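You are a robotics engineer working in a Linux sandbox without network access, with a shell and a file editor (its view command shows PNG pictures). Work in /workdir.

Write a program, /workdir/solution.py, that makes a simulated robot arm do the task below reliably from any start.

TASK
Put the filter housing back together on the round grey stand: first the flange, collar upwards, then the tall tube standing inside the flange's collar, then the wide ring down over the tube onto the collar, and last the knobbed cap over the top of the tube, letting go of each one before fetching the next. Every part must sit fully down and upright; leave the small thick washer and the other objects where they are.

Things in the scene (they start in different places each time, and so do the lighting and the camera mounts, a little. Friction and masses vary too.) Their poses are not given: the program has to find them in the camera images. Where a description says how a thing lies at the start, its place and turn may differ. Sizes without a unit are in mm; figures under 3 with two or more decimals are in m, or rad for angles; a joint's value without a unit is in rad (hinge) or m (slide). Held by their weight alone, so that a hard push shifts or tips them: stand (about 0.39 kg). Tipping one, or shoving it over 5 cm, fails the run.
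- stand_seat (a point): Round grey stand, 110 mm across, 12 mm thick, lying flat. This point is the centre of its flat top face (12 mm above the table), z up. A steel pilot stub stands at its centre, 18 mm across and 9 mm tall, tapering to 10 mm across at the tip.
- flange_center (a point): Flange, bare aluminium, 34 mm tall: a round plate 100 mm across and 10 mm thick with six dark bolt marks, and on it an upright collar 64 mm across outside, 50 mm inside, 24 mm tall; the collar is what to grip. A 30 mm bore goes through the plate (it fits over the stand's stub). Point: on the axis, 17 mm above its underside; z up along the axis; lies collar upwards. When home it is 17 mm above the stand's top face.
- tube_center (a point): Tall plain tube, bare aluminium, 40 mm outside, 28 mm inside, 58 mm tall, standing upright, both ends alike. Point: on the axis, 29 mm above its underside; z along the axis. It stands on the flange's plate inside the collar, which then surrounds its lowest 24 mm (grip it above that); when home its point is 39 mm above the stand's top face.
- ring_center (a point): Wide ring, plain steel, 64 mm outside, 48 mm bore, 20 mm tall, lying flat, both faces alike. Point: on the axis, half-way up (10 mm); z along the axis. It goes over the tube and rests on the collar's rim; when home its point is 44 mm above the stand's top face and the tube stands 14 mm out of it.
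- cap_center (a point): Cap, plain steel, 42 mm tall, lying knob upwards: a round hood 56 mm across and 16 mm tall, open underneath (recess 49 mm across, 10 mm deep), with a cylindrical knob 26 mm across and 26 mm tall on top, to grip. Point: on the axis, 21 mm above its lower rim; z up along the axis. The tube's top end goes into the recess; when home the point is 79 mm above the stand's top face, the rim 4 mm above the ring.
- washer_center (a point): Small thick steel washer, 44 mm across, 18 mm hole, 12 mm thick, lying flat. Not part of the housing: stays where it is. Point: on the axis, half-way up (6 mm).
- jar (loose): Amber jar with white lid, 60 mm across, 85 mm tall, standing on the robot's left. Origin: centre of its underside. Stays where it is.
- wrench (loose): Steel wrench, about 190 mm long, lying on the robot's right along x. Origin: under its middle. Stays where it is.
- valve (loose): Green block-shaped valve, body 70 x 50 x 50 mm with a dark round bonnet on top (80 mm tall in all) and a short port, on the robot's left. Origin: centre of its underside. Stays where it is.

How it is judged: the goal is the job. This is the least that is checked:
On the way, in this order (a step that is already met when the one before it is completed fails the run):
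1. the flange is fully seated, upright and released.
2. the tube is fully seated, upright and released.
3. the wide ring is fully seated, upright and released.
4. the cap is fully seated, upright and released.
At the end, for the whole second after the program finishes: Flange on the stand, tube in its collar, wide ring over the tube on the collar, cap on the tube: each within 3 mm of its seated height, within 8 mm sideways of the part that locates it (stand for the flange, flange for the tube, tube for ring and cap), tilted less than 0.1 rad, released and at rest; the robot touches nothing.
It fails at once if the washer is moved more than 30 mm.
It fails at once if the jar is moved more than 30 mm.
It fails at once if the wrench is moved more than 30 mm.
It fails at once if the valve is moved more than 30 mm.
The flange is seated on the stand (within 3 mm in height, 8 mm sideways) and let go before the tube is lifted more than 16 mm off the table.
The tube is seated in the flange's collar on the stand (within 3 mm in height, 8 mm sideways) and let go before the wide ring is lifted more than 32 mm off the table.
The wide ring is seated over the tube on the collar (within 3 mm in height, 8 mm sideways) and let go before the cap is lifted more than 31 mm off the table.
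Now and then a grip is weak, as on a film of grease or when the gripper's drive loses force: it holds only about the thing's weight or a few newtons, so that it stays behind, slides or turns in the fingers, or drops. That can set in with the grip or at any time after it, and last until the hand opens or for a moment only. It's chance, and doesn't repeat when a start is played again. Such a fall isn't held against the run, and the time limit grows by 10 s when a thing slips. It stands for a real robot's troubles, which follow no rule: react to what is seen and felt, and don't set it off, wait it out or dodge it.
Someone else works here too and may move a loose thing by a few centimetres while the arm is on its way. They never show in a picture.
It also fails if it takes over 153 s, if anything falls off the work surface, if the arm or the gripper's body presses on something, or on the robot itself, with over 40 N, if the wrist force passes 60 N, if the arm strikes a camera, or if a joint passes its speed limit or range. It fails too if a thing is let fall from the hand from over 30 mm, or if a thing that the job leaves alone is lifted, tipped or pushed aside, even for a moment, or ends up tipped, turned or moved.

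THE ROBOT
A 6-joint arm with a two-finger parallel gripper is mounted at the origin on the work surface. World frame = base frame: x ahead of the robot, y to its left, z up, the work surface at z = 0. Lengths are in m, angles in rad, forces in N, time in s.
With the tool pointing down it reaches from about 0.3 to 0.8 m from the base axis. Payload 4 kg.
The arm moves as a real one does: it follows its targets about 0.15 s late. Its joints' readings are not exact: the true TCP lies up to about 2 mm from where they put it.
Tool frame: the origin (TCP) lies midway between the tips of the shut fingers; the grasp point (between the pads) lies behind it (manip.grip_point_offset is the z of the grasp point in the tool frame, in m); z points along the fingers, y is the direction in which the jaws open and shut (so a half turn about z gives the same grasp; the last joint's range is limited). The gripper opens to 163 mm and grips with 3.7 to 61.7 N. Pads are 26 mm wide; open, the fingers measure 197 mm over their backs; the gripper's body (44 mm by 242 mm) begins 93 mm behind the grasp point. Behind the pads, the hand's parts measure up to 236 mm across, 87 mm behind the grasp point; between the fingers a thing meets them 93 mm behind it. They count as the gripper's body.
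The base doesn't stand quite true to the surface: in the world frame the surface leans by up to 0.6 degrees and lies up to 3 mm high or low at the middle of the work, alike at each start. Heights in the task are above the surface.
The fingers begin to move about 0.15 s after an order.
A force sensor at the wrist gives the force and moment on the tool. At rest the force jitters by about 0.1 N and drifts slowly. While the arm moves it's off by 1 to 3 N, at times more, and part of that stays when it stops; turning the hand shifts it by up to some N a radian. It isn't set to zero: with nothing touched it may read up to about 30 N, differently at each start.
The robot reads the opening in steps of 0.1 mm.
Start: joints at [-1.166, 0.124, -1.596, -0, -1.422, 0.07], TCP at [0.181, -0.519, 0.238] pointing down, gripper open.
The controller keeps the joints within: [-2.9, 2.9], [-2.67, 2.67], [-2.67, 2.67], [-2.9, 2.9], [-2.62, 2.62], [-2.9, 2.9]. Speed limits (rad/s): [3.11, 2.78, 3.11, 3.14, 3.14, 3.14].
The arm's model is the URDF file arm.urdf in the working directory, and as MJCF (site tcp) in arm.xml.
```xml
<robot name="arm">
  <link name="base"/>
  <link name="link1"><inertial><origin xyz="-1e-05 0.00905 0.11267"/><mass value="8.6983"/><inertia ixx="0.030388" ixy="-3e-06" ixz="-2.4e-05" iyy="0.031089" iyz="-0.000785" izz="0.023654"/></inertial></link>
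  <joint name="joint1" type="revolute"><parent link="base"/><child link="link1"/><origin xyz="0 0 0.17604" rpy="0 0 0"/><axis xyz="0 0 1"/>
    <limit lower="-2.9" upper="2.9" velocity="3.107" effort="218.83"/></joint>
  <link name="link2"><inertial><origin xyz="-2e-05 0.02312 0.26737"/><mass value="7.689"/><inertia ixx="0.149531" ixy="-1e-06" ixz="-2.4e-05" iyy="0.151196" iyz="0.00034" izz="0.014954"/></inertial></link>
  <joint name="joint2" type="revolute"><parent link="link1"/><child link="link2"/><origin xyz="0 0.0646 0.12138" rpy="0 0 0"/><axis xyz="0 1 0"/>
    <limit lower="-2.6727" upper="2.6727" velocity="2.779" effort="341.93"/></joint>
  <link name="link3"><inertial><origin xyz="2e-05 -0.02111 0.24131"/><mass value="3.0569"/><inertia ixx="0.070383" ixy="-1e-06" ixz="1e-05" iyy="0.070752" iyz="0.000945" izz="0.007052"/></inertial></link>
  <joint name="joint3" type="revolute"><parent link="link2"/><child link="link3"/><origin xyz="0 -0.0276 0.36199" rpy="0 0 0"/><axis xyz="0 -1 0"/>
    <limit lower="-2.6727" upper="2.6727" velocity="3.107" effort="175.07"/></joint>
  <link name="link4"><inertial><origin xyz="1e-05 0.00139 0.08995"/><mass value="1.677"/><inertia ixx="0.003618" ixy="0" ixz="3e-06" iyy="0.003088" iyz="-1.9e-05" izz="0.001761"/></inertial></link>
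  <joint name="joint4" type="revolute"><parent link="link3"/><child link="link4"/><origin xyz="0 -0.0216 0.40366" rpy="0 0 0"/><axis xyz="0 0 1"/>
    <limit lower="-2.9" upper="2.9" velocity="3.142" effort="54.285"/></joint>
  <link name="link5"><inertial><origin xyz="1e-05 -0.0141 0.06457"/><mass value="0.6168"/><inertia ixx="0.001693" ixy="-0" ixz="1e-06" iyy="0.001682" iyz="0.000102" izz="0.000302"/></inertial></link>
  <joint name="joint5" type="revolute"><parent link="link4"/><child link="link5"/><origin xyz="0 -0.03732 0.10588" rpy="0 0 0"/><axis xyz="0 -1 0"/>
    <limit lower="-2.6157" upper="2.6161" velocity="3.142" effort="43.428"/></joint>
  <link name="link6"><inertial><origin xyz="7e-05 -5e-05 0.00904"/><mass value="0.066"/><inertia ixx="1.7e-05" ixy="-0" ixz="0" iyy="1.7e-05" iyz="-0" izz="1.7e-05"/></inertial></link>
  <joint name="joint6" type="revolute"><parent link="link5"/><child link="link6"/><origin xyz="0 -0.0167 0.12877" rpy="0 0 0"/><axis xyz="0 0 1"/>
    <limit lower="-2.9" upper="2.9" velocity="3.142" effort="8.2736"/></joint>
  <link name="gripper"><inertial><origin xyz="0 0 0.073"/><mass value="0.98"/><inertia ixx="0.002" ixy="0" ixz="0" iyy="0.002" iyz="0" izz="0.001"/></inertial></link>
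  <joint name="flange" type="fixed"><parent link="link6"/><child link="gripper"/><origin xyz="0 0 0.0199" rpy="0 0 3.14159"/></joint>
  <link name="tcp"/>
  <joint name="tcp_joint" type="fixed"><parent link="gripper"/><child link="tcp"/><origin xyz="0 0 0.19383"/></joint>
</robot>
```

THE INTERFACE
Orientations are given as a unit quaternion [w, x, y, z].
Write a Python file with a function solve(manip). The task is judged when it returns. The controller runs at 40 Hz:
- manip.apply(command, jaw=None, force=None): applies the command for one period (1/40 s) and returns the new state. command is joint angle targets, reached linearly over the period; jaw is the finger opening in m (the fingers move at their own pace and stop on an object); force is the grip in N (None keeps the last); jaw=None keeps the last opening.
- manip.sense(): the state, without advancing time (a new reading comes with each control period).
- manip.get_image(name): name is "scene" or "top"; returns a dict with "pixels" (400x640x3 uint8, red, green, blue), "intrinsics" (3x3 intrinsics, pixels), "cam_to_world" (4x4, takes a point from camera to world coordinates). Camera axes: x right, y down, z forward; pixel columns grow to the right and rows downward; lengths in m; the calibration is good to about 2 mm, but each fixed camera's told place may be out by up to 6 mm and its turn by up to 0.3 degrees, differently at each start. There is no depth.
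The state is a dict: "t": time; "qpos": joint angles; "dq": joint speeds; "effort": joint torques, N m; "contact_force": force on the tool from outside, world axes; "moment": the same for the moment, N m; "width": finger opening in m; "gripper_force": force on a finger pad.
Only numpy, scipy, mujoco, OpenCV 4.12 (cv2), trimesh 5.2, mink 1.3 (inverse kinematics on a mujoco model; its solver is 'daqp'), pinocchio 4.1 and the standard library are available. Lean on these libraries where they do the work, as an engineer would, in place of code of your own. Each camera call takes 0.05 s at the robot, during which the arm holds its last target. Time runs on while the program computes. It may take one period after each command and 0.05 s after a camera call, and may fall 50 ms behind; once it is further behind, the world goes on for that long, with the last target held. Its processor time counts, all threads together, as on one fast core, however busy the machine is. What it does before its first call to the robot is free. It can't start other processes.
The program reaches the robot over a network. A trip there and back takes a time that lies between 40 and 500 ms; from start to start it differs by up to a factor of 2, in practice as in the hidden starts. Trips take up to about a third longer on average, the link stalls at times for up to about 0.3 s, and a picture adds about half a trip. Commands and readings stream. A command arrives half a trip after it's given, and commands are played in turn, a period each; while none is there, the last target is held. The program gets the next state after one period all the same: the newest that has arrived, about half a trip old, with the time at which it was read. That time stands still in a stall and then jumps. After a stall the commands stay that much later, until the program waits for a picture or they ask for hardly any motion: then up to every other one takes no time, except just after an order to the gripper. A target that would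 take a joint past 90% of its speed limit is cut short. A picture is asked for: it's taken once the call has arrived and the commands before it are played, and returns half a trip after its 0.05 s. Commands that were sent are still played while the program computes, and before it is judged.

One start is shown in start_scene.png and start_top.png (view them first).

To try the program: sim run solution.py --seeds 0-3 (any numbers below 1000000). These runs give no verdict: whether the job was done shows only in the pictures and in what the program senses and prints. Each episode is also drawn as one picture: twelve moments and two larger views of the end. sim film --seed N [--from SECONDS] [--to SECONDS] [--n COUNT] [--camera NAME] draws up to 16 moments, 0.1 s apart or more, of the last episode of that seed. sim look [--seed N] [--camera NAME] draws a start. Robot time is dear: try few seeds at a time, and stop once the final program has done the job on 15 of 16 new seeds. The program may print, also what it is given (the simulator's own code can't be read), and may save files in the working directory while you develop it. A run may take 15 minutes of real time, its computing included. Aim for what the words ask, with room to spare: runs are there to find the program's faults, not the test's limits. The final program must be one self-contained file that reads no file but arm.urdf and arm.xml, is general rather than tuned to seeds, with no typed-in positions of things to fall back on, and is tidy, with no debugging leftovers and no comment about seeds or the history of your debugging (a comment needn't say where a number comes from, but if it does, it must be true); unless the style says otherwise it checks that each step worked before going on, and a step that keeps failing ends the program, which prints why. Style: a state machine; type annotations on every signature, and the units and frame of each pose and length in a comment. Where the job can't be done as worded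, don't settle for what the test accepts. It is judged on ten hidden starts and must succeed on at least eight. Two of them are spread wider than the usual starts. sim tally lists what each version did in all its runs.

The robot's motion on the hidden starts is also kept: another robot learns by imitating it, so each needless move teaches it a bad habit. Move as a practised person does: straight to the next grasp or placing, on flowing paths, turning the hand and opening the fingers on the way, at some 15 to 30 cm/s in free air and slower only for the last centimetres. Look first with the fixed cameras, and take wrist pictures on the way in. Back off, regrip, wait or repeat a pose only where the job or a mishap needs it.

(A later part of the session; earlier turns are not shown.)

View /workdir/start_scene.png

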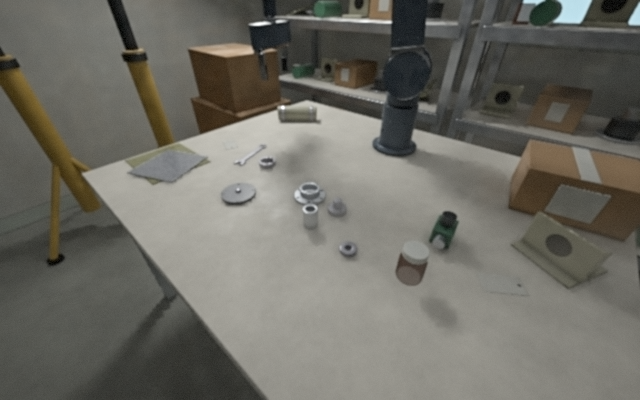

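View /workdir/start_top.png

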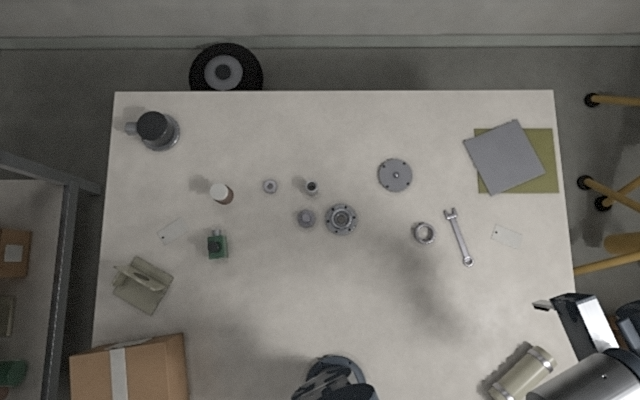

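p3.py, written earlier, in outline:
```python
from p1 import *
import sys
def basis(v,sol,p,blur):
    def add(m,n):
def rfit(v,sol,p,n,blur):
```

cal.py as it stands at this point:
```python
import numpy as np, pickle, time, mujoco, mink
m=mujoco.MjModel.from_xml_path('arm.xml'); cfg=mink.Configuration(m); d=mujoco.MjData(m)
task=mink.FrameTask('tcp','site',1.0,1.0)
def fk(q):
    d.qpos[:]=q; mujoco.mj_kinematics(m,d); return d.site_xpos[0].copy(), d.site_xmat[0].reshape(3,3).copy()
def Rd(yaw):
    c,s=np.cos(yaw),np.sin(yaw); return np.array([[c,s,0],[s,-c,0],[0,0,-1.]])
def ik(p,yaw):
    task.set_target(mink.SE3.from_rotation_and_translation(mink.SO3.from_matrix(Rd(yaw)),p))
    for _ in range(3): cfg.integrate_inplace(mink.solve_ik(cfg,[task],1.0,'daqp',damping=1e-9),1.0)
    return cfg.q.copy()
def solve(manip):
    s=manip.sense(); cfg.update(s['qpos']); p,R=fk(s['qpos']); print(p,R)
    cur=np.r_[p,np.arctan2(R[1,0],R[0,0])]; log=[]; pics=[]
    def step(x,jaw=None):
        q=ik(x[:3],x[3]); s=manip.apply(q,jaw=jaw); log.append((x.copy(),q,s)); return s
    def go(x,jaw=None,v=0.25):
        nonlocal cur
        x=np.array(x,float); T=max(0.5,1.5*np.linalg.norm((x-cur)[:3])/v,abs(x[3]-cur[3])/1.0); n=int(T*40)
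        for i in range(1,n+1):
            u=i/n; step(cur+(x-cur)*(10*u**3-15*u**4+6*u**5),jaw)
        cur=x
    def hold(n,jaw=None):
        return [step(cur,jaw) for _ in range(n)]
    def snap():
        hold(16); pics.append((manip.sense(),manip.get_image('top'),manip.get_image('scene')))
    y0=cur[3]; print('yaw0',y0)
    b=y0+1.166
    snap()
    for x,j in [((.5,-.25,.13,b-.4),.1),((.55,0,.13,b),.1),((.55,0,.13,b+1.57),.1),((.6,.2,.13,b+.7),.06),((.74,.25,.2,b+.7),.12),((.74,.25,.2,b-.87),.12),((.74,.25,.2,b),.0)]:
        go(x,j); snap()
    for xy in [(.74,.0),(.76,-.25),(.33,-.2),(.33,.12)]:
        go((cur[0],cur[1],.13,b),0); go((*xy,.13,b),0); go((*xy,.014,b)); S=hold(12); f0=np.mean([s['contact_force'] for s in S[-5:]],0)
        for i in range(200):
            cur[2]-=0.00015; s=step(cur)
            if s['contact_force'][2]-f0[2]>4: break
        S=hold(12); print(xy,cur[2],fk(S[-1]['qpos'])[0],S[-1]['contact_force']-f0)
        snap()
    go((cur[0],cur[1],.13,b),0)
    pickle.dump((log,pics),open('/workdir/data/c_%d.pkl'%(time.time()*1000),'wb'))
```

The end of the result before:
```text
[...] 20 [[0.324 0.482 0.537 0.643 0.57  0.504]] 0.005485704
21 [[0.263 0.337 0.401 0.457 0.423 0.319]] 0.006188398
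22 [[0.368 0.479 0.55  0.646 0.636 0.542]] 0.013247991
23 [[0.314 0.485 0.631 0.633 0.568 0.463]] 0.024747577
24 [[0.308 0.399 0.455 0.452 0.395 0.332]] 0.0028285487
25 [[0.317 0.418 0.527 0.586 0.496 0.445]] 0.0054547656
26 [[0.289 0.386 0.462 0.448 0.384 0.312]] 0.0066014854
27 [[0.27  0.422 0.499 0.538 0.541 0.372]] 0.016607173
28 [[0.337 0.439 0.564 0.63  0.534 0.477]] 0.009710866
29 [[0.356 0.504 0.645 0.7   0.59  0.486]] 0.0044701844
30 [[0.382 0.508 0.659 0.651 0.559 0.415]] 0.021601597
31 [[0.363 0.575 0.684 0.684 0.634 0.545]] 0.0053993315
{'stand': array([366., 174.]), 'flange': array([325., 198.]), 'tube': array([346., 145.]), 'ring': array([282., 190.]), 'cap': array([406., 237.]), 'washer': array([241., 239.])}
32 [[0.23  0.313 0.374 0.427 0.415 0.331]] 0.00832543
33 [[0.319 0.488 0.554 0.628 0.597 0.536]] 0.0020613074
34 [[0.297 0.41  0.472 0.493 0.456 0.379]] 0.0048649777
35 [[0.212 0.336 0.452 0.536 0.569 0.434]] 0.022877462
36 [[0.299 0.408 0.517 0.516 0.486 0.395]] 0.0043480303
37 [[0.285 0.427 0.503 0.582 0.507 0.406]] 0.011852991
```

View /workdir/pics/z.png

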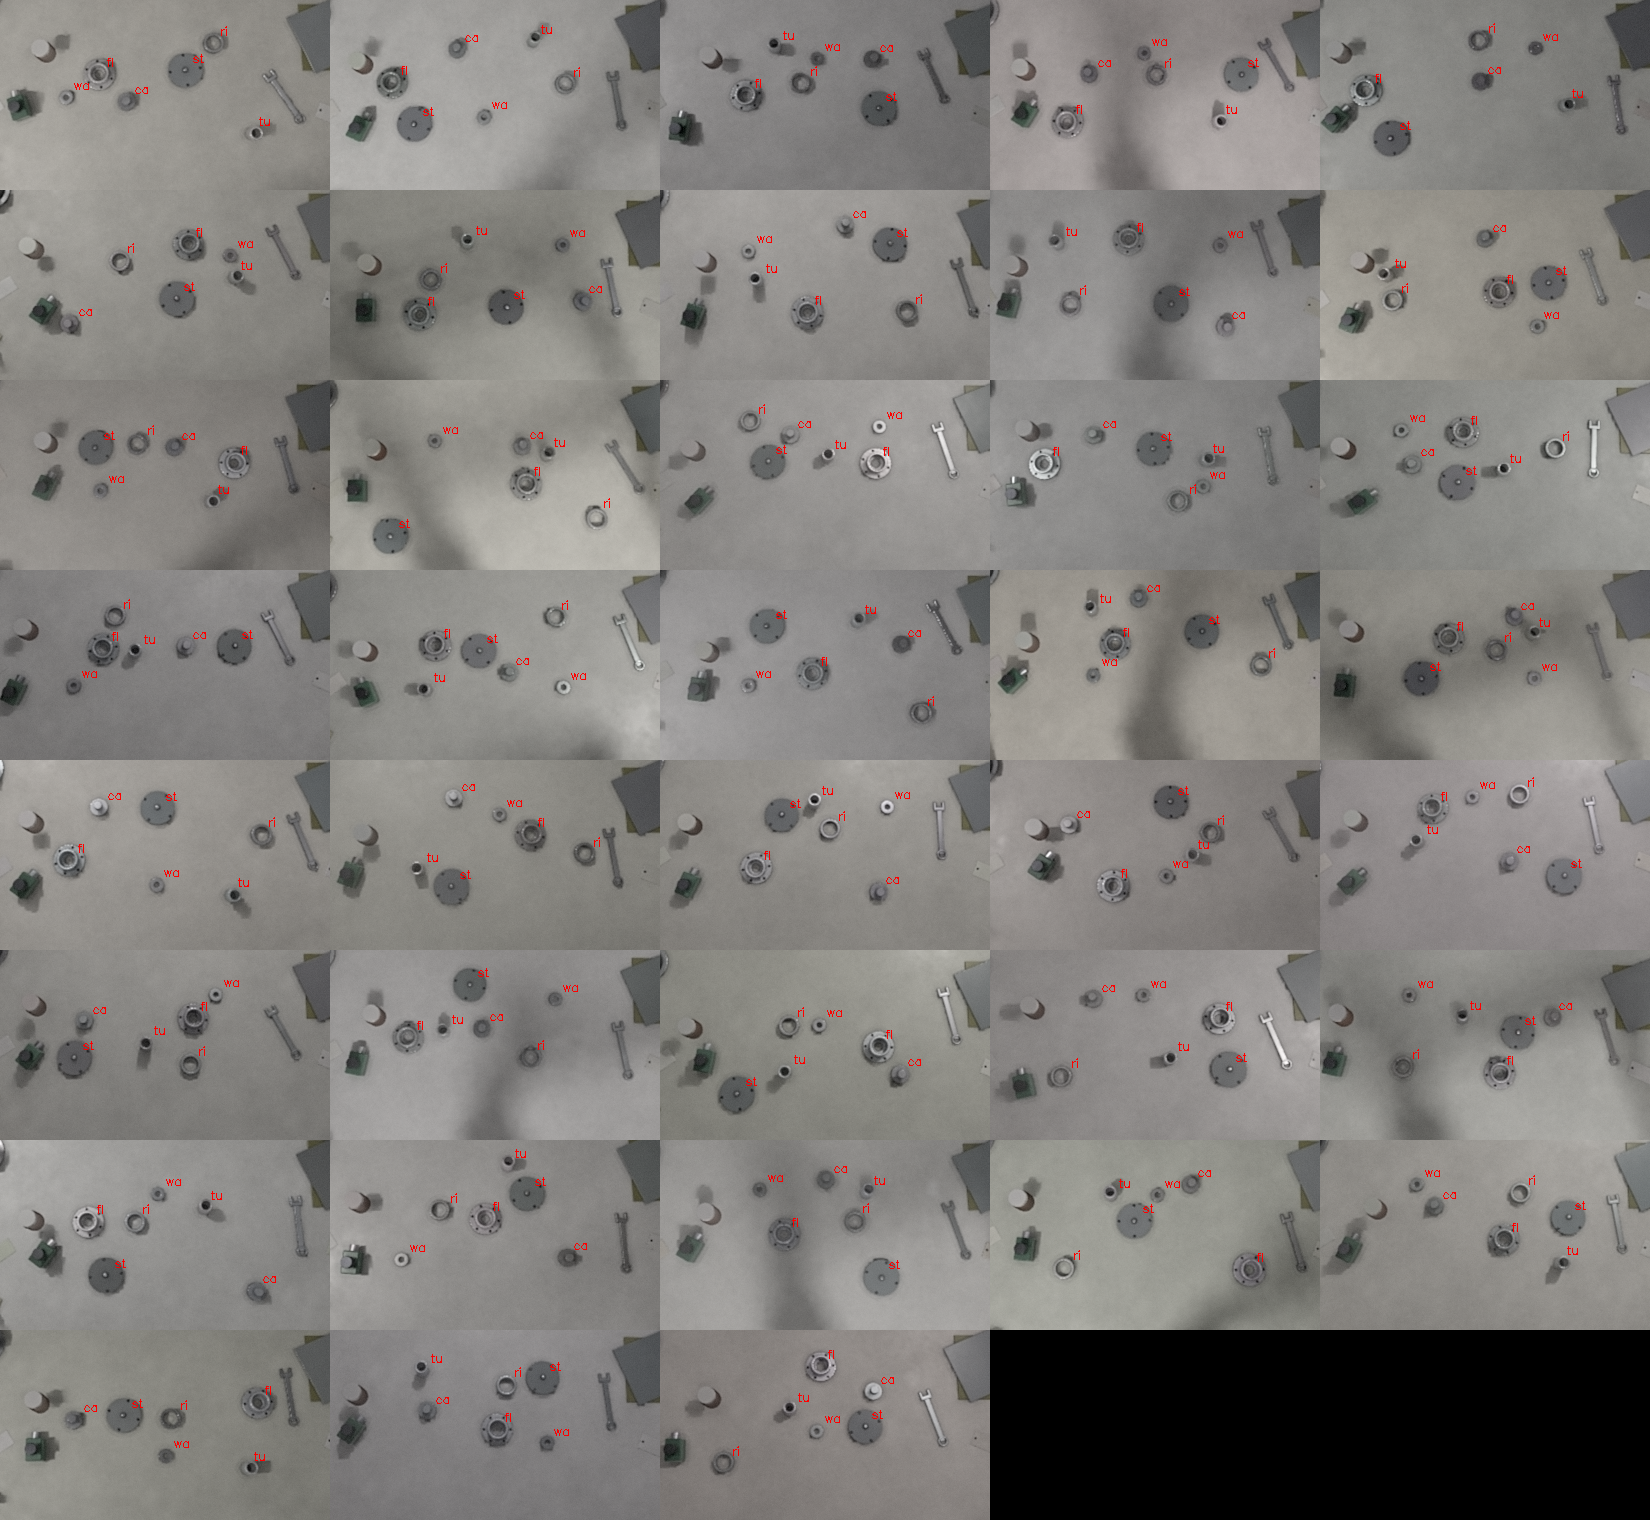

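```bash
cd /workdir; cat > ev.py <<'E'
from p3 import *
from scipy.optimize import least_squares
from scipy.spatial.transform import Rotation as Ro
R=pickle.load(open('data/R.pkl','rb')); N=list(SH)[:6]; E=[]; SC=[]
for i,f in enumerate(sorted(glob.glob('data/g_*.pkl'))):
    D=pickle.load(open(f,'rb')); top,sc=View(D[0][1]),View(D[1][1]); U=[];V=[];s=[]
    for n in N:
        u,a=rfit(top,SH[n],R[i][n][4],3,P['bt']); v,b=rfit(sc,SH[n],sc.back(R[i][n][6]),3,P['bs']); U.append(u);V.append(v); s.append((a,b))
    Pt=np.array([top.back(u) for u in U]); Ps=np.array([sc.back(u) for u in V]); SC.append(s)
    T0=sc.T.copy()
    def res(d):
        sc.T=T0.copy(); sc.T[:3,3]+=d[:3]; sc.T[:3,:3]=Ro.from_rotvec(d[3:]).as_matrix()@T0[:3,:3]
        return np.r_[((sc.proj(Pt)-V)*np.array([2,2,1,1,1,1])[:,None]).ravel(),d/.005*.25]
    o=least_squares(res,np.zeros(6),loss='soft_l1',f_scale=.3,x_scale=.001); res(o.x)
    e=(np.array([sc.back(u) for u in V])-Pt)[:,:2]; dv=(Pt-sc.T[:3,3])[:,:2]; dv/=np.linalg.norm(dv,axis=1)[:,None]
    E.append(np.c_[(e*dv).sum(1),e[:,0]*dv[:,1]-e[:,1]*dv[:,0]]*1e3)
E=np.array(E); L=np.linalg.norm(E,axis=2)
print('%-28s'%' '.join(sys.argv[1:]),'rms',np.sqrt((L**2).mean(0)).round(2),'max',L.max(0).round(1),'bias',E[...,0].mean(0).round(1),'all %.2f'%np.sqrt((L**2).mean()))
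if 'v' in sys.argv: print(np.argwhere(L>2)); print(np.min(SC,0).T,np.mean(SC,0).T)
E
export OPENBLAS_NUM_THREADS=1; printf '%s\n' "v" "ew=1" "ew=.3" "rob=1" "rob=4" "bev=-1" "bev=0" "bev=2" "hal=-1" "hal=1" "wall=1" "wall=0" "wall=3" "top=1" "HP=1." "HP=2.5" "bt=.35" "bt=.75" "bs=.7" "bs=1.1" "RID=.2" "RID=.002" "BEV=.001" "BEV=.0025" "pad=2" "pad=4" "pre=.8" "SS=2" "mk=0"| xargs -P4 -L1 python ev.py
```

```text
rob=1                        rms [0.62 0.47 6.89 1.64 1.42 1.41] max [ 1.7  1.1 20.   4.8  4.1  2.8] bias [-0.2  0.1  2.1 -0.2  0.   0.1] all 3.02
v                            rms [0.53 0.42 3.23 3.41 1.35 1.41] max [ 1.5  0.9 14.5 15.4  3.4  4. ] bias [ 0.   0.1  0.3 -1.2 -0.7 -0.1] all 2.10
[[ 0  2]
 [ 0  4]
 [ 1  5]
 [ 2  3]
 [ 4  2]
 [ 4  3]
 [ 7  3]
 [ 9  3]
 [ 9  5]
 [10  2]
 [10  3]
 [11  3]
 [13  3]
 [14  2]
 [14  3]
 [15  2]
 [18  3]
 [18  5]
 [19  2]
 [19  4]
 [20  3]
 [21  2]
 [23  3]
 [25  3]
 [27  3]
 [28  2]
 [28  3]
 [31  2]
 [31  3]
 [35  2]
 [36  3]
 [36  5]]
[[0.509 0.729 0.772 0.403 0.472 0.489]
 [0.541 0.589 0.536 0.399 0.51  0.679]] [[0.672 0.785 0.847 0.609 0.703 0.77 ]
 [0.825 0.721 0.754 0.738 0.766 0.821]]
ew=.3                        rms [0.5  0.53 2.9  3.51 1.4  1.42] max [ 1.3  1.8 15.   9.6  2.9  3.6] bias [ 0.   0.1  0.  -0.8 -0.6 -0.2] all 2.05
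ew=1                         rms [0.64 0.93 1.67 4.28 2.06 2.34] max [ 1.7  4.3  3.7 12.5  4.3  4.5] bias [-0.1  0.2  0.4 -0.6 -0.5 -0.4] all 2.31
bev=-1                       rms [0.68 1.59 3.93 4.85 1.31 1.72] max [ 2.7  6.3 21.4  9.2  2.7  4.6] bias [ 0.3  0.1 -0.3 -0.5 -0.6 -0.3] all 2.79
rob=4                        rms [0.72 0.53 7.32 1.81 1.57 1.47] max [ 1.6  1.3 23.   5.6  3.8  3. ] bias [-0.3  0.1  2.2 -0.1  0.2  0.1] all 3.22
bev=0                        rms [0.55 0.49 3.08 4.36 1.07 1.62] max [ 1.9  1.4 16.3  9.8  3.   5.4] bias [ 0.1  0.  -0.3 -1.  -0.3 -0.2] all 2.34
bev=2                        rms [0.48 0.39 1.41 3.67 1.52 1.55] max [ 1.3  0.9  3.3 16.   3.4  4.1] bias [ 0.1  0.  -0.  -1.1 -0.7 -0. ] all 1.85
hal=-1                       rms [0.51 0.48 2.88 3.59 1.97 1.46] max [ 1.6  1.1 14.8 14.5  7.7  3.9] bias [-0.1  0.2  0.  -1.1 -0.9 -0.2] all 2.15
wall=1                       rms [0.5  0.42 3.17 2.69 1.3  1.31] max [ 1.5  1.2 13.5  8.6  3.4  3.4] bias [ 0.   0.1  0.4 -0.6 -0.7 -0.1] all 1.88
hal=1                        rms [0.5  0.48 3.01 3.17 1.62 1.71] max [ 1.   1.5 13.4 10.3  3.3  4. ] bias [ 0.   0.1 -0.1 -0.7 -0.7  0. ] all 2.05
wall=0                       rms [0.52 0.45 1.42 3.03 1.3  1.3 ] max [1.4 1.5 4.  9.  2.6 3.1] bias [ 0.   0.1  0.4 -0.5 -0.6 -0.2] all 1.58
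wall=3                       rms [0.53 0.43 3.33 3.82 1.38 1.37] max [ 1.4  1.  15.  15.7  3.2  4. ] bias [ 0.   0.1  0.2 -1.1 -0.8 -0.1] all 2.23
HP=1.                        rms [0.54 0.37 2.72 2.41 1.21 1.7 ] max [ 1.8  1.  15.1  8.7  2.5  6.4] bias [ 0.2  0.  -0.5 -0.8 -0.6 -0.4] all 1.73
top=1                        rms [0.55 0.5  3.53 3.22 1.47 2.41] max [ 1.3  1.6 14.6  9.5  3.1 12.3] bias [-0.1  0.1  0.6 -0.  -0.9 -0.3] all 2.29
HP=2.5                       rms [0.72 0.57 4.75 4.47 1.88 1.48] max [ 1.9  1.5 17.3 15.7  6.1  4.2] bias [-0.2  0.2  1.3 -1.5 -0.9 -0.2] all 2.86
bt=.75                       rms [0.54 0.44 3.2  3.35 1.58 1.44] max [ 1.5  1.1 14.2 15.4  4.   4.1] bias [-0.   0.1  0.3 -1.1 -0.8 -0.1] all 2.10
bt=.35                       rms [0.5  0.44 3.45 3.99 1.28 1.36] max [ 1.3  1.2 14.6 15.4  3.3  4. ] bias [-0.   0.1  0.4 -1.1 -0.7 -0. ] all 2.30
bs=1.1                       rms [0.54 0.44 3.28 3.36 1.91 1.9 ] max [ 1.3  1.  15.  14.6  7.7  6.8] bias [ 0.1  0.1  0.  -1.4 -1.  -0.3] all 2.23
bs=.7                        rms [0.52 0.45 3.16 2.4  1.29 1.3 ] max [ 1.4  1.2 14.2  6.4  3.4  3.6] bias [-0.   0.1  0.3 -0.8 -0.6 -0.1] all 1.81
RID=.2                       rms [0.48 0.64 3.65 3.95 1.08 1.63] max [ 1.3  2.7 21.2  9.4  2.2  5. ] bias [ 0.1  0.2 -0.6 -1.  -0.4 -0.6] all 2.36
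RID=.002                     rms [0.53 0.53 3.53 3.71 1.61 2.73] max [ 1.4  1.8 14.4 15.6  3.9 14.1] bias [ 0.   0.1  0.6 -1.1 -0.8 -0.6] all 2.48
BEV=.001                     rms [0.54 0.46 3.08 2.94 1.21 1.32] max [ 1.8  1.5 15.8  9.6  2.9  3.6] bias [ 0.1  0.1 -0.2 -0.7 -0.6 -0.1] all 1.91
BEV=.0025                    rms [0.58 0.49 4.69 3.83 1.62 1.61] max [ 1.6  1.3 16.5 15.3  3.9  4. ] bias [-0.1  0.1  1.5 -1.  -0.8 -0.2] all 2.66
SS=2                         rms [0.53 0.54 3.2  3.59 1.35 1.42] max [ 1.4  1.8 13.7 16.   3.2  4.2] bias [ 0.   0.1  0.3 -1.2 -0.7 -0.1] all 2.14
pad=2                        rms [0.55 0.4  2.97 3.99 1.87 1.29] max [ 1.3  1.  15.1 15.9  7.9  3.5] bias [-0.   0.1  0.1 -1.1 -0.9 -0.1] all 2.25
pad=4                        rms [0.52 0.44 3.32 3.61 1.38 1.43] max [ 1.3  1.1 14.8 15.9  3.5  3.9] bias [-0.   0.1  0.3 -1.3 -0.7 -0.1] all 2.18
pre=.8                       rms [0.62 0.53 3.23 4.87 1.8  1.52] max [ 1.6  1.8 13.8 17.   7.6  4.2] bias [-0.1  0.2  0.3 -1.4 -0.7 -0.4] all 2.59
mk=0                         rms [0.75 0.88 3.68 3.29 1.46 1.35] max [ 2.3  2.5 14.4 15.1  4.5  3.1] bias [ 0.   0.1  0.3 -1.2 -0.7  0.2] all 2.22
```

```bash
cd /workdir; cat > tune.py <<'E'
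import p3
from p3 import *
from scipy.optimize import least_squares
from scipy.spatial.transform import Rotation as Ro
from multiprocessing import Pool
R=pickle.load(open('data/R.pkl','rb')); N=list(SH)[:6]; DD=[pickle.load(open(f,'rb')) for f in sorted(glob.glob('data/g_*.pkl'))]
def meas(a):
    c,pp=a; P.update(pp); out=[]
    for i,D in enumerate(DD):
        v=View(D[c][1]); out.append([rfit(v,SH[n],v.back(R[i][n][5+c]),3,P['b'])[0] for n in N])
    return np.array(out)
VV=[(View(D[0][1]),View(D[1][1])) for D in DD]
def err(UV):
    E=[]
    for (top,sc),U,V in zip(VV,*UV):
        Pt=np.array([top.back(u) for u in U]); T0=sc.T.copy()
        def res(d):
            sc.T=T0.copy(); sc.T[:3,3]+=d[:3]; sc.T[:3,:3]=Ro.from_rotvec(d[3:]).as_matrix()@T0[:3,:3]
            return np.r_[((sc.proj(Pt)-V)*np.array([2,2,1,1,1,1])[:,None]).ravel(),d/.005*.25]
        o=least_squares(res,np.zeros(6),loss='soft_l1',f_scale=.3,x_scale=.001); res(o.x)
        E.append(np.linalg.norm(np.array([sc.back(u) for u in V])-Pt,axis=1)*1e3); sc.T=T0
    return np.array(E)
def job(a):
    c,pp,UV=a; UV=list(UV); UV[c]=meas((c,pp)); E=err(UV); return np.sqrt((E[:,:5]**2).mean()),UV[c],E
base=dict(BEV=.001,RID=.02,HP=1.2,wall=1,top=0,bev=2,pad=3,hal=0,mk=1,ew=0,rob=0,pre=.5)
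cur=[dict(base,b=.55),dict(base,b=.75)]; UV=[meas((c,cur[c])) for c in (0,1)]; best=99
opts=dict(rob=[0,.3,1,3],wall=[0,1,2],bev=[0,1,2],HP=[.8,1.2,1.6,2.2],b=[.4,.55,.7,.9],BEV=[.0007,.001,.0015,.002],RID=[.001,.005,.02,.08],hal=[-1,0,1],pre=[.3,.5,.7],ew=[0,.2,.5])
with Pool(4) as pool:
  for rep in range(2):
    for k,vals in opts.items():
        for c in (1,0):
            rs=pool.map(job,[(c,dict(cur[c],**{k:x}),UV) for x in vals]); j=int(np.argmin([r[0] for r in rs])); cur[c][k]=vals[j]; UV[c]=rs[j][1]; E=rs[j][2]
            print(c,k,vals,np.array([r[0] for r in rs]),np.sqrt((E**2).mean(0)).round(2),E.max(0).round(1),flush=True)
print(cur)
E
export OPENBLAS_NUM_THREADS=1; time python tune.py
```

```text
1 rob [0, 0.3, 1, 3] [1.292 1.094 1.122 1.149] [0.5  0.39 1.26 1.68 1.08 1.37] [1.4 1.2 2.3 3.4 2.6 3.7]
0 rob [0, 0.3, 1, 3] [1.094 1.139 1.198 1.242] [0.5  0.39 1.26 1.68 1.08 1.37] [1.4 1.2 2.3 3.4 2.6 3.7]
1 wall [0, 1, 2] [1.115 1.094 1.097] [0.5  0.39 1.26 1.68 1.08 1.37] [1.4 1.2 2.3 3.4 2.6 3.7]
0 wall [0, 1, 2] [1.227 1.094 1.098] [0.5  0.39 1.26 1.68 1.08 1.37] [1.4 1.2 2.3 3.4 2.6 3.7]
1 bev [0, 1, 2] [1.079 1.27  1.094] [0.54 0.45 1.34 1.58 1.02 1.27] [1.9 1.1 2.5 3.  2.4 3.8]
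0 bev [0, 1, 2] [1.603 1.287 1.079] [0.54 0.45 1.34 1.58 1.02 1.27] [1.9 1.1 2.5 3.  2.4 3.8]
1 HP [0.8, 1.2, 1.6, 2.2] [1.329 1.079 1.33  1.555] [0.54 0.45 1.34 1.58 1.02 1.27] [1.9 1.1 2.5 3.  2.4 3.8]
0 HP [0.8, 1.2, 1.6, 2.2] [1.109 1.079 1.463 1.758] [0.54 0.45 1.34 1.58 1.02 1.27] [1.9 1.1 2.5 3.  2.4 3.8]
1 b [0.4, 0.55, 0.7, 0.9] [1.102 1.076 1.066 1.13 ] [0.53 0.44 1.3  1.57 1.02 1.27] [1.8 1.1 2.5 3.  2.3 3.8]
0 b [0.4, 0.55, 0.7, 0.9] [1.128 1.066 1.042 1.11 ] [0.54 0.42 1.26 1.54 1.   1.28] [1.8 0.8 2.5 3.9 2.2 3.8]
1 BEV [0.0007, 0.001, 0.0015, 0.002] [1.32  1.042 1.06  1.064] [0.54 0.42 1.26 1.54 1.   1.28] [1.8 0.8 2.5 3.9 2.2 3.8]
0 BEV [0.0007, 0.001, 0.0015, 0.002] [1.284 1.042 1.098 1.176] [0.54 0.42 1.26 1.54 1.   1.28] [1.8 0.8 2.5 3.9 2.2 3.8]
1 RID [0.001, 0.005, 0.02, 0.08] [1.101 1.076 1.042 1.083] [0.54 0.42 1.26 1.54 1.   1.28] [1.8 0.8 2.5 3.9 2.2 3.8]
0 RID [0.001, 0.005, 0.02, 0.08] [1.311 1.183 1.042 1.554] [0.54 0.42 1.26 1.54 1.   1.28] [1.8 0.8 2.5 3.9 2.2 3.8]
1 hal [-1, 0, 1] [1.204 1.042 1.116] [0.54 0.42 1.26 1.54 1.   1.28] [1.8 0.8 2.5 3.9 2.2 3.8]
0 hal [-1, 0, 1] [1.048 1.042 1.147] [0.54 0.42 1.26 1.54 1.   1.28] [1.8 0.8 2.5 3.9 2.2 3.8]
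1 pre [0.3, 0.5, 0.7] [1.167 1.042 1.06 ] [0.54 0.42 1.26 1.54 1.   1.28] [1.8 0.8 2.5 3.9 2.2 3.8]
0 pre [0.3, 0.5, 0.7] [1.026 1.042 1.716] [0.6  0.49 1.32 1.4  0.98 1.46] [2.1 1.4 2.8 3.2 2.5 3.9]
1 ew [0, 0.2, 0.5] [1.026 1.019 1.025] [0.61 0.55 1.3  1.36 0.99 1.49] [2.2 1.5 2.8 3.2 2.4 4. ]
0 ew [0, 0.2, 0.5] [1.019 1.072 1.145] [0.61 0.55 1.3  1.36 0.99 1.49] [2.2 1.5 2.8 3.2 2.4 4. ]
1 rob [0, 0.3, 1, 3] [1.264 1.019 1.054 1.072] [0.61 0.55 1.3  1.36 0.99 1.49] [2.2 1.5 2.8 3.2 2.4 4. ]
0 rob [0, 0.3, 1, 3] [1.019 1.217 1.273 1.263] [0.61 0.55 1.3  1.36 0.99 1.49] [2.2 1.5 2.8 3.2 2.4 4. ]
1 wall [0, 1, 2] [1.034 1.019 1.064] [0.61 0.55 1.3  1.36 0.99 1.49] [2.2 1.5 2.8 3.2 2.4 4. ]
0 wall [0, 1, 2] [1.203 1.019 1.04 ] [0.61 0.55 1.3  1.36 0.99 1.49] [2.2 1.5 2.8 3.2 2.4 4. ]
1 bev [0, 1, 2] [1.019 0.996 1.019] [0.59 0.49 1.32 1.34 0.92 1.47] [2.1 1.2 2.9 3.2 2.5 3.8]
0 bev [0, 1, 2] [1.52  0.96  0.996] [0.57 0.51 1.26 1.26 0.93 1.4 ] [2.2 1.2 2.7 3.1 2.6 3.2]
1 HP [0.8, 1.2, 1.6, 2.2] [1.042 0.96  1.029 1.41 ] [0.57 0.51 1.26 1.26 0.93 1.4 ] [2.2 1.2 2.7 3.1 2.6 3.2]
0 HP [0.8, 1.2, 1.6, 2.2] [1.031 0.96  1.137 1.521] [0.57 0.51 1.26 1.26 0.93 1.4 ] [2.2 1.2 2.7 3.1 2.6 3.2]
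1 b [0.4, 0.55, 0.7, 0.9] [0.996 0.974 0.96  1.013] [0.57 0.51 1.26 1.26 0.93 1.4 ] [2.2 1.2 2.7 3.1 2.6 3.2]
0 b [0.4, 0.55, 0.7, 0.9] [1.101 1.084 0.96  1.036] [0.57 0.51 1.26 1.26 0.93 1.4 ] [2.2 1.2 2.7 3.1 2.6 3.2]
1 BEV [0.0007, 0.001, 0.0015, 0.002] [1.265 0.96  0.995 1.211] [0.57 0.51 1.26 1.26 0.93 1.4 ] [2.2 1.2 2.7 3.1 2.6 3.2]
0 BEV [0.0007, 0.001, 0.0015, 0.002] [1.089 0.96  1.08  1.042] [0.57 0.51 1.26 1.26 0.93 1.4 ] [2.2 1.2 2.7 3.1 2.6 3.2]
1 RID [0.001, 0.005, 0.02, 0.08] [1.08  1.016 0.96  0.985] [0.57 0.51 1.26 1.26 0.93 1.4 ] [2.2 1.2 2.7 3.1 2.6 3.2]
0 RID [0.001, 0.005, 0.02, 0.08] [1.171 1.037 0.96  1.114] [0.57 0.51 1.26 1.26 0.93 1.4 ] [2.2 1.2 2.7 3.1 2.6 3.2]
1 hal [-1, 0, 1] [0.932 0.96  0.991] [0.55 0.5  1.1  1.3  0.94 1.36] [1.8 1.4 2.3 3.1 2.7 3.2]
0 hal [-1, 0, 1] [0.991 0.932 1.025] [0.55 0.5  1.1  1.3  0.94 1.36] [1.8 1.4 2.3 3.1 2.7 3.2]
1 pre [0.3, 0.5, 0.7] [1.051 0.932 0.988] [0.55 0.5  1.1  1.3  0.94 1.36] [1.8 1.4 2.3 3.1 2.7 3.2]
0 pre [0.3, 0.5, 0.7] [0.932 1.282 1.8  ] [0.55 0.5  1.1  1.3  0.94 1.36] [1.8 1.4 2.3 3.1 2.7 3.2]
1 ew [0, 0.2, 0.5] [1.149 0.932 0.937] [0.55 0.5  1.1  1.3  0.94 1.36] [1.8 1.4 2.3 3.1 2.7 3.2]
0 ew [0, 0.2, 0.5] [0.932 1.039 1.12 ] [0.55 0.5  1.1  1.3  0.94 1.36] [1.8 1.4 2.3 3.1 2.7 3.2]
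[{'BEV': 0.001, 'RID': 0.02, 'HP': 1.2, 'wall': 1, 'top': 0, 'bev': 1, 'pad': 3, 'hal': 0, 'mk': 1, 'ew': 0, 'rob': 0, 'pre': 0.3, 'b': 0.7}, {'BEV': 0.001, 'RID': 0.02, 'HP': 1.2, 'wall': 1, 'top': 0, 'bev': 1, 'pad': 3, 'hal': -1, 'mk': 1, 'ew': 0.2, 'rob': 0.3, 'pre': 0.5, 'b': 0.7}]

real	1m17.476s
user	4m11.164s
sys	0m0.718s
```

```bash
cd /workdir; python - <<'E'
s=open('cal.py').read()
i=s.index("    for x,j in [("); j=s.index("    go((cur[0],cur[1],.13,b),0)\n    pickle")
s=s[:i]+"""    for xy in [(.32,-.22),(.76,-.2),(.76,.2),(.32,.2)]:
        if cur[2]<.1: go((cur[0],cur[1],.11,cur[3]),0,.4)
        go((*xy,.11,b+.6),0,.5); go((*xy,.009,b+.6),0,.3); S=hold(12); f0=np.mean([s['contact_force'] for s in S[-5:]],0)
        for i in range(200):
            cur[2]-=0.00008; s=step(cur)
            if s['contact_force'][2]-f0[2]>2: break
        z=fk(s['qpos'])[0]; cur[2]=z[2]+.0005; print(z)
        snap()
"""+s[j:]
open('cal2.py','w').write(s)
E
sim run cal2.py --seeds 1-3
```

```text
seed 1: ran (23.08 s)
  peaks (forces smoothed over 0.04 s; joint_speed as a share of its limit): {'wrist_N': 15.36, 'joint_speed': 0.63}
  printed:
    [ 0.18070591 -0.51937128  0.23818566] [[ 3.28566758e-01 -9.44480731e-01 -1.85886583e-04]
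     [-9.44480577e-01 -3.28566811e-01  5.39339194e-04]
     [-5.70471637e-04 -1.64266326e-06 -9.99999837e-01]]
    yaw0 -1.236010588024309
    [ 0.32024111 -0.22012109  0.00693011]
    [ 0.76032377 -0.19954547  0.00506676]
    [0.76000364 0.20002047 0.00191726]
    [0.31999252 0.20001145 0.00358944]
seed 2: ran (20.92 s)
  peaks (forces smoothed over 0.04 s; joint_speed as a share of its limit): {'wrist_N': 14.56, 'joint_speed': 0.63}; upsets: ['flange was moved 19 mm at 16.4 s']
  printed:
    [ 0.18071241 -0.51936803  0.23818745] [[ 3.28569450e-01 -9.44479795e-01 -1.81501583e-04]
     [-9.44479638e-01 -3.28569500e-01  5.44845470e-04]
     [-5.74231422e-04 -7.59502723e-06 -9.99999835e-01]]
    yaw0 -1.2360077372990512
    [ 0.32023789 -0.22012586  0.00693177]
    [ 0.76032592 -0.19954226  0.00507079]
    [0.76000807 0.20001411 0.00191716]
    [0.31881092 0.19883654 0.00829117]
seed 3: ran (23.09 s)
  peaks (forces smoothed over 0.04 s; joint_speed as a share of its limit): {'wrist_N': 15.34, 'joint_speed': 0.63}; upsets: ['flange was moved 25 mm at 6.1 s']
  printed:
    [ 0.18070984 -0.51937208  0.23818468] [[ 3.28571923e-01 -9.44478936e-01 -1.77789279e-04]
     [-9.44478785e-01 -3.28571971e-01  5.34214300e-04]
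     [-5.62970727e-04 -7.60961765e-06 -9.99999842e-01]]
    yaw0 -1.2360051211462821
    [ 0.32024383 -0.2201245   0.00693296]
    [ 0.76051428 -0.19957728  0.00508113]
    [0.76000478 0.20001722 0.00190263]
    [0.32000536 0.20001642 0.003598  ]
seed 1 drawn, picture: /workdir/pics/film_44_1.png
seed 2 drawn, picture: /workdir/pics/film_44_2.png
seed 3 drawn, picture: /workdir/pics/film_44_3.png
3 run
```

```bash
cd /workdir; cat > t.py <<'E'
from p3 import *
from cal import fk
R=pickle.load(open('data/R.pkl','rb'))
print(np.array([[c[4][:2] for c in r.values()] for r in R]).reshape(-1,2).min(0),np.array([[c[4][:2] for c in r.values()] for r in R]).reshape(-1,2).max(0))
fs=sorted(glob.glob('data/g_*.pkl'))
for f in sorted(glob.glob('data/c_*.pkl'))[1:]:
    log,pics=pickle.load(open(f,'rb'))
    i=np.argmin([abs(pickle.load(open(g,'rb'))[0][1]['cam_to_world']-pics[0][1]['cam_to_world']).sum() for g in fs]); p=R[i]['flange'][4]; print(i,p,log[-1][2]['t'])
    for x,q,s in log:
        if abs(s['t']-16.4)<.06 or abs(s['t']-6.1)<.06: print(s['t'],fk(s['qpos'])[0],np.linalg.norm(fk(s['qpos'])[0]-p-[0,0,.017]))
    print('min',min(np.linalg.norm(fk(s['qpos'])[0]-p) for x,q,s in log))
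    dt=np.diff([s['t'] for x,q,s in log]); print((dt==0).sum(),np.sort(dt)[-12:])
E
python t.py
```

```text
[ 0.32  -0.342] [0.716 0.347]
2 [0.515 0.22  0.001] 19.4
6.05 [ 0.464 -0.214  0.11 ] 0.4460406127145303
6.075 [ 0.478 -0.213  0.109] 0.4439669523329975
6.0917 [ 0.488 -0.213  0.109] 0.4428219893132792
6.125 [ 0.508 -0.212  0.109] 0.4411321654623
6.15 [ 0.523 -0.211  0.109] 0.4403930180470805
16.35 [0.691 0.2   0.104] 0.19686204530175055
16.3667 [0.684 0.2   0.104] 0.19049208215868585
16.4 [0.668 0.2   0.105] 0.1770836913654298
16.4167 [0.659 0.2   0.105] 0.17009266755404426
16.4417 [0.646 0.2   0.106] 0.15940085547681154
min 0.11000945469659593
11 [0.033 0.033 0.033 0.033 0.033 0.158 0.192 0.308 0.317 0.325 0.333 0.333]
1 [0.558 0.313 0.   ] 21.6917
6.0417 [ 0.364 -0.217  0.109] 0.5724327075173937
6.0667 [ 0.373 -0.217  0.11 ] 0.5691598700931824
6.0917 [ 0.383 -0.216  0.11 ] 0.5657003585576197
6.1167 [ 0.393 -0.216  0.11 ] 0.5621174802053989
6.1417 [ 0.405 -0.216  0.11 ] 0.5584439840229618
16.35 [0.762 0.201 0.11 ] 0.25024669601419836
16.375 [0.762 0.2   0.11 ] 0.25030613485042574
16.4 [0.761 0.2   0.11 ] 0.2499447305479243
16.4167 [0.761 0.2   0.11 ] 0.2496432172668089
16.45 [0.759 0.2   0.109] 0.24828819467353871
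min 0.1568768110690098
0 [0.033 0.033 0.033 0.033 0.033 0.033 0.033 0.383 0.383 0.392 0.392 0.425]
5 [ 0.631 -0.08   0.003] 21.7
6.05 [ 0.379 -0.216  0.11 ] 0.2999056813816409
6.0833 [ 0.393 -0.216  0.11 ] 0.2880192721784537
6.1083 [ 0.405 -0.215  0.11 ] 0.27843846417067253
6.1333 [ 0.417 -0.215  0.11 ] 0.26832573116010616
6.1583 [ 0.43  -0.215  0.11 ] 0.2577035147486715
16.3583 [0.762 0.201 0.109] 0.3220149171701222
16.3833 [0.761 0.2   0.11 ] 0.32200440056422486
16.4083 [0.761 0.2   0.11 ] 0.3217196821562411
16.4333 [0.76 0.2  0.11] 0.3213995714053159
16.4583 [0.759 0.2   0.109] 0.32061860375251006
min 0.16293447736054956
3 [0.033 0.033 0.033 0.033 0.033 0.05  0.092 0.375 0.375 0.383 0.392 0.392]
```

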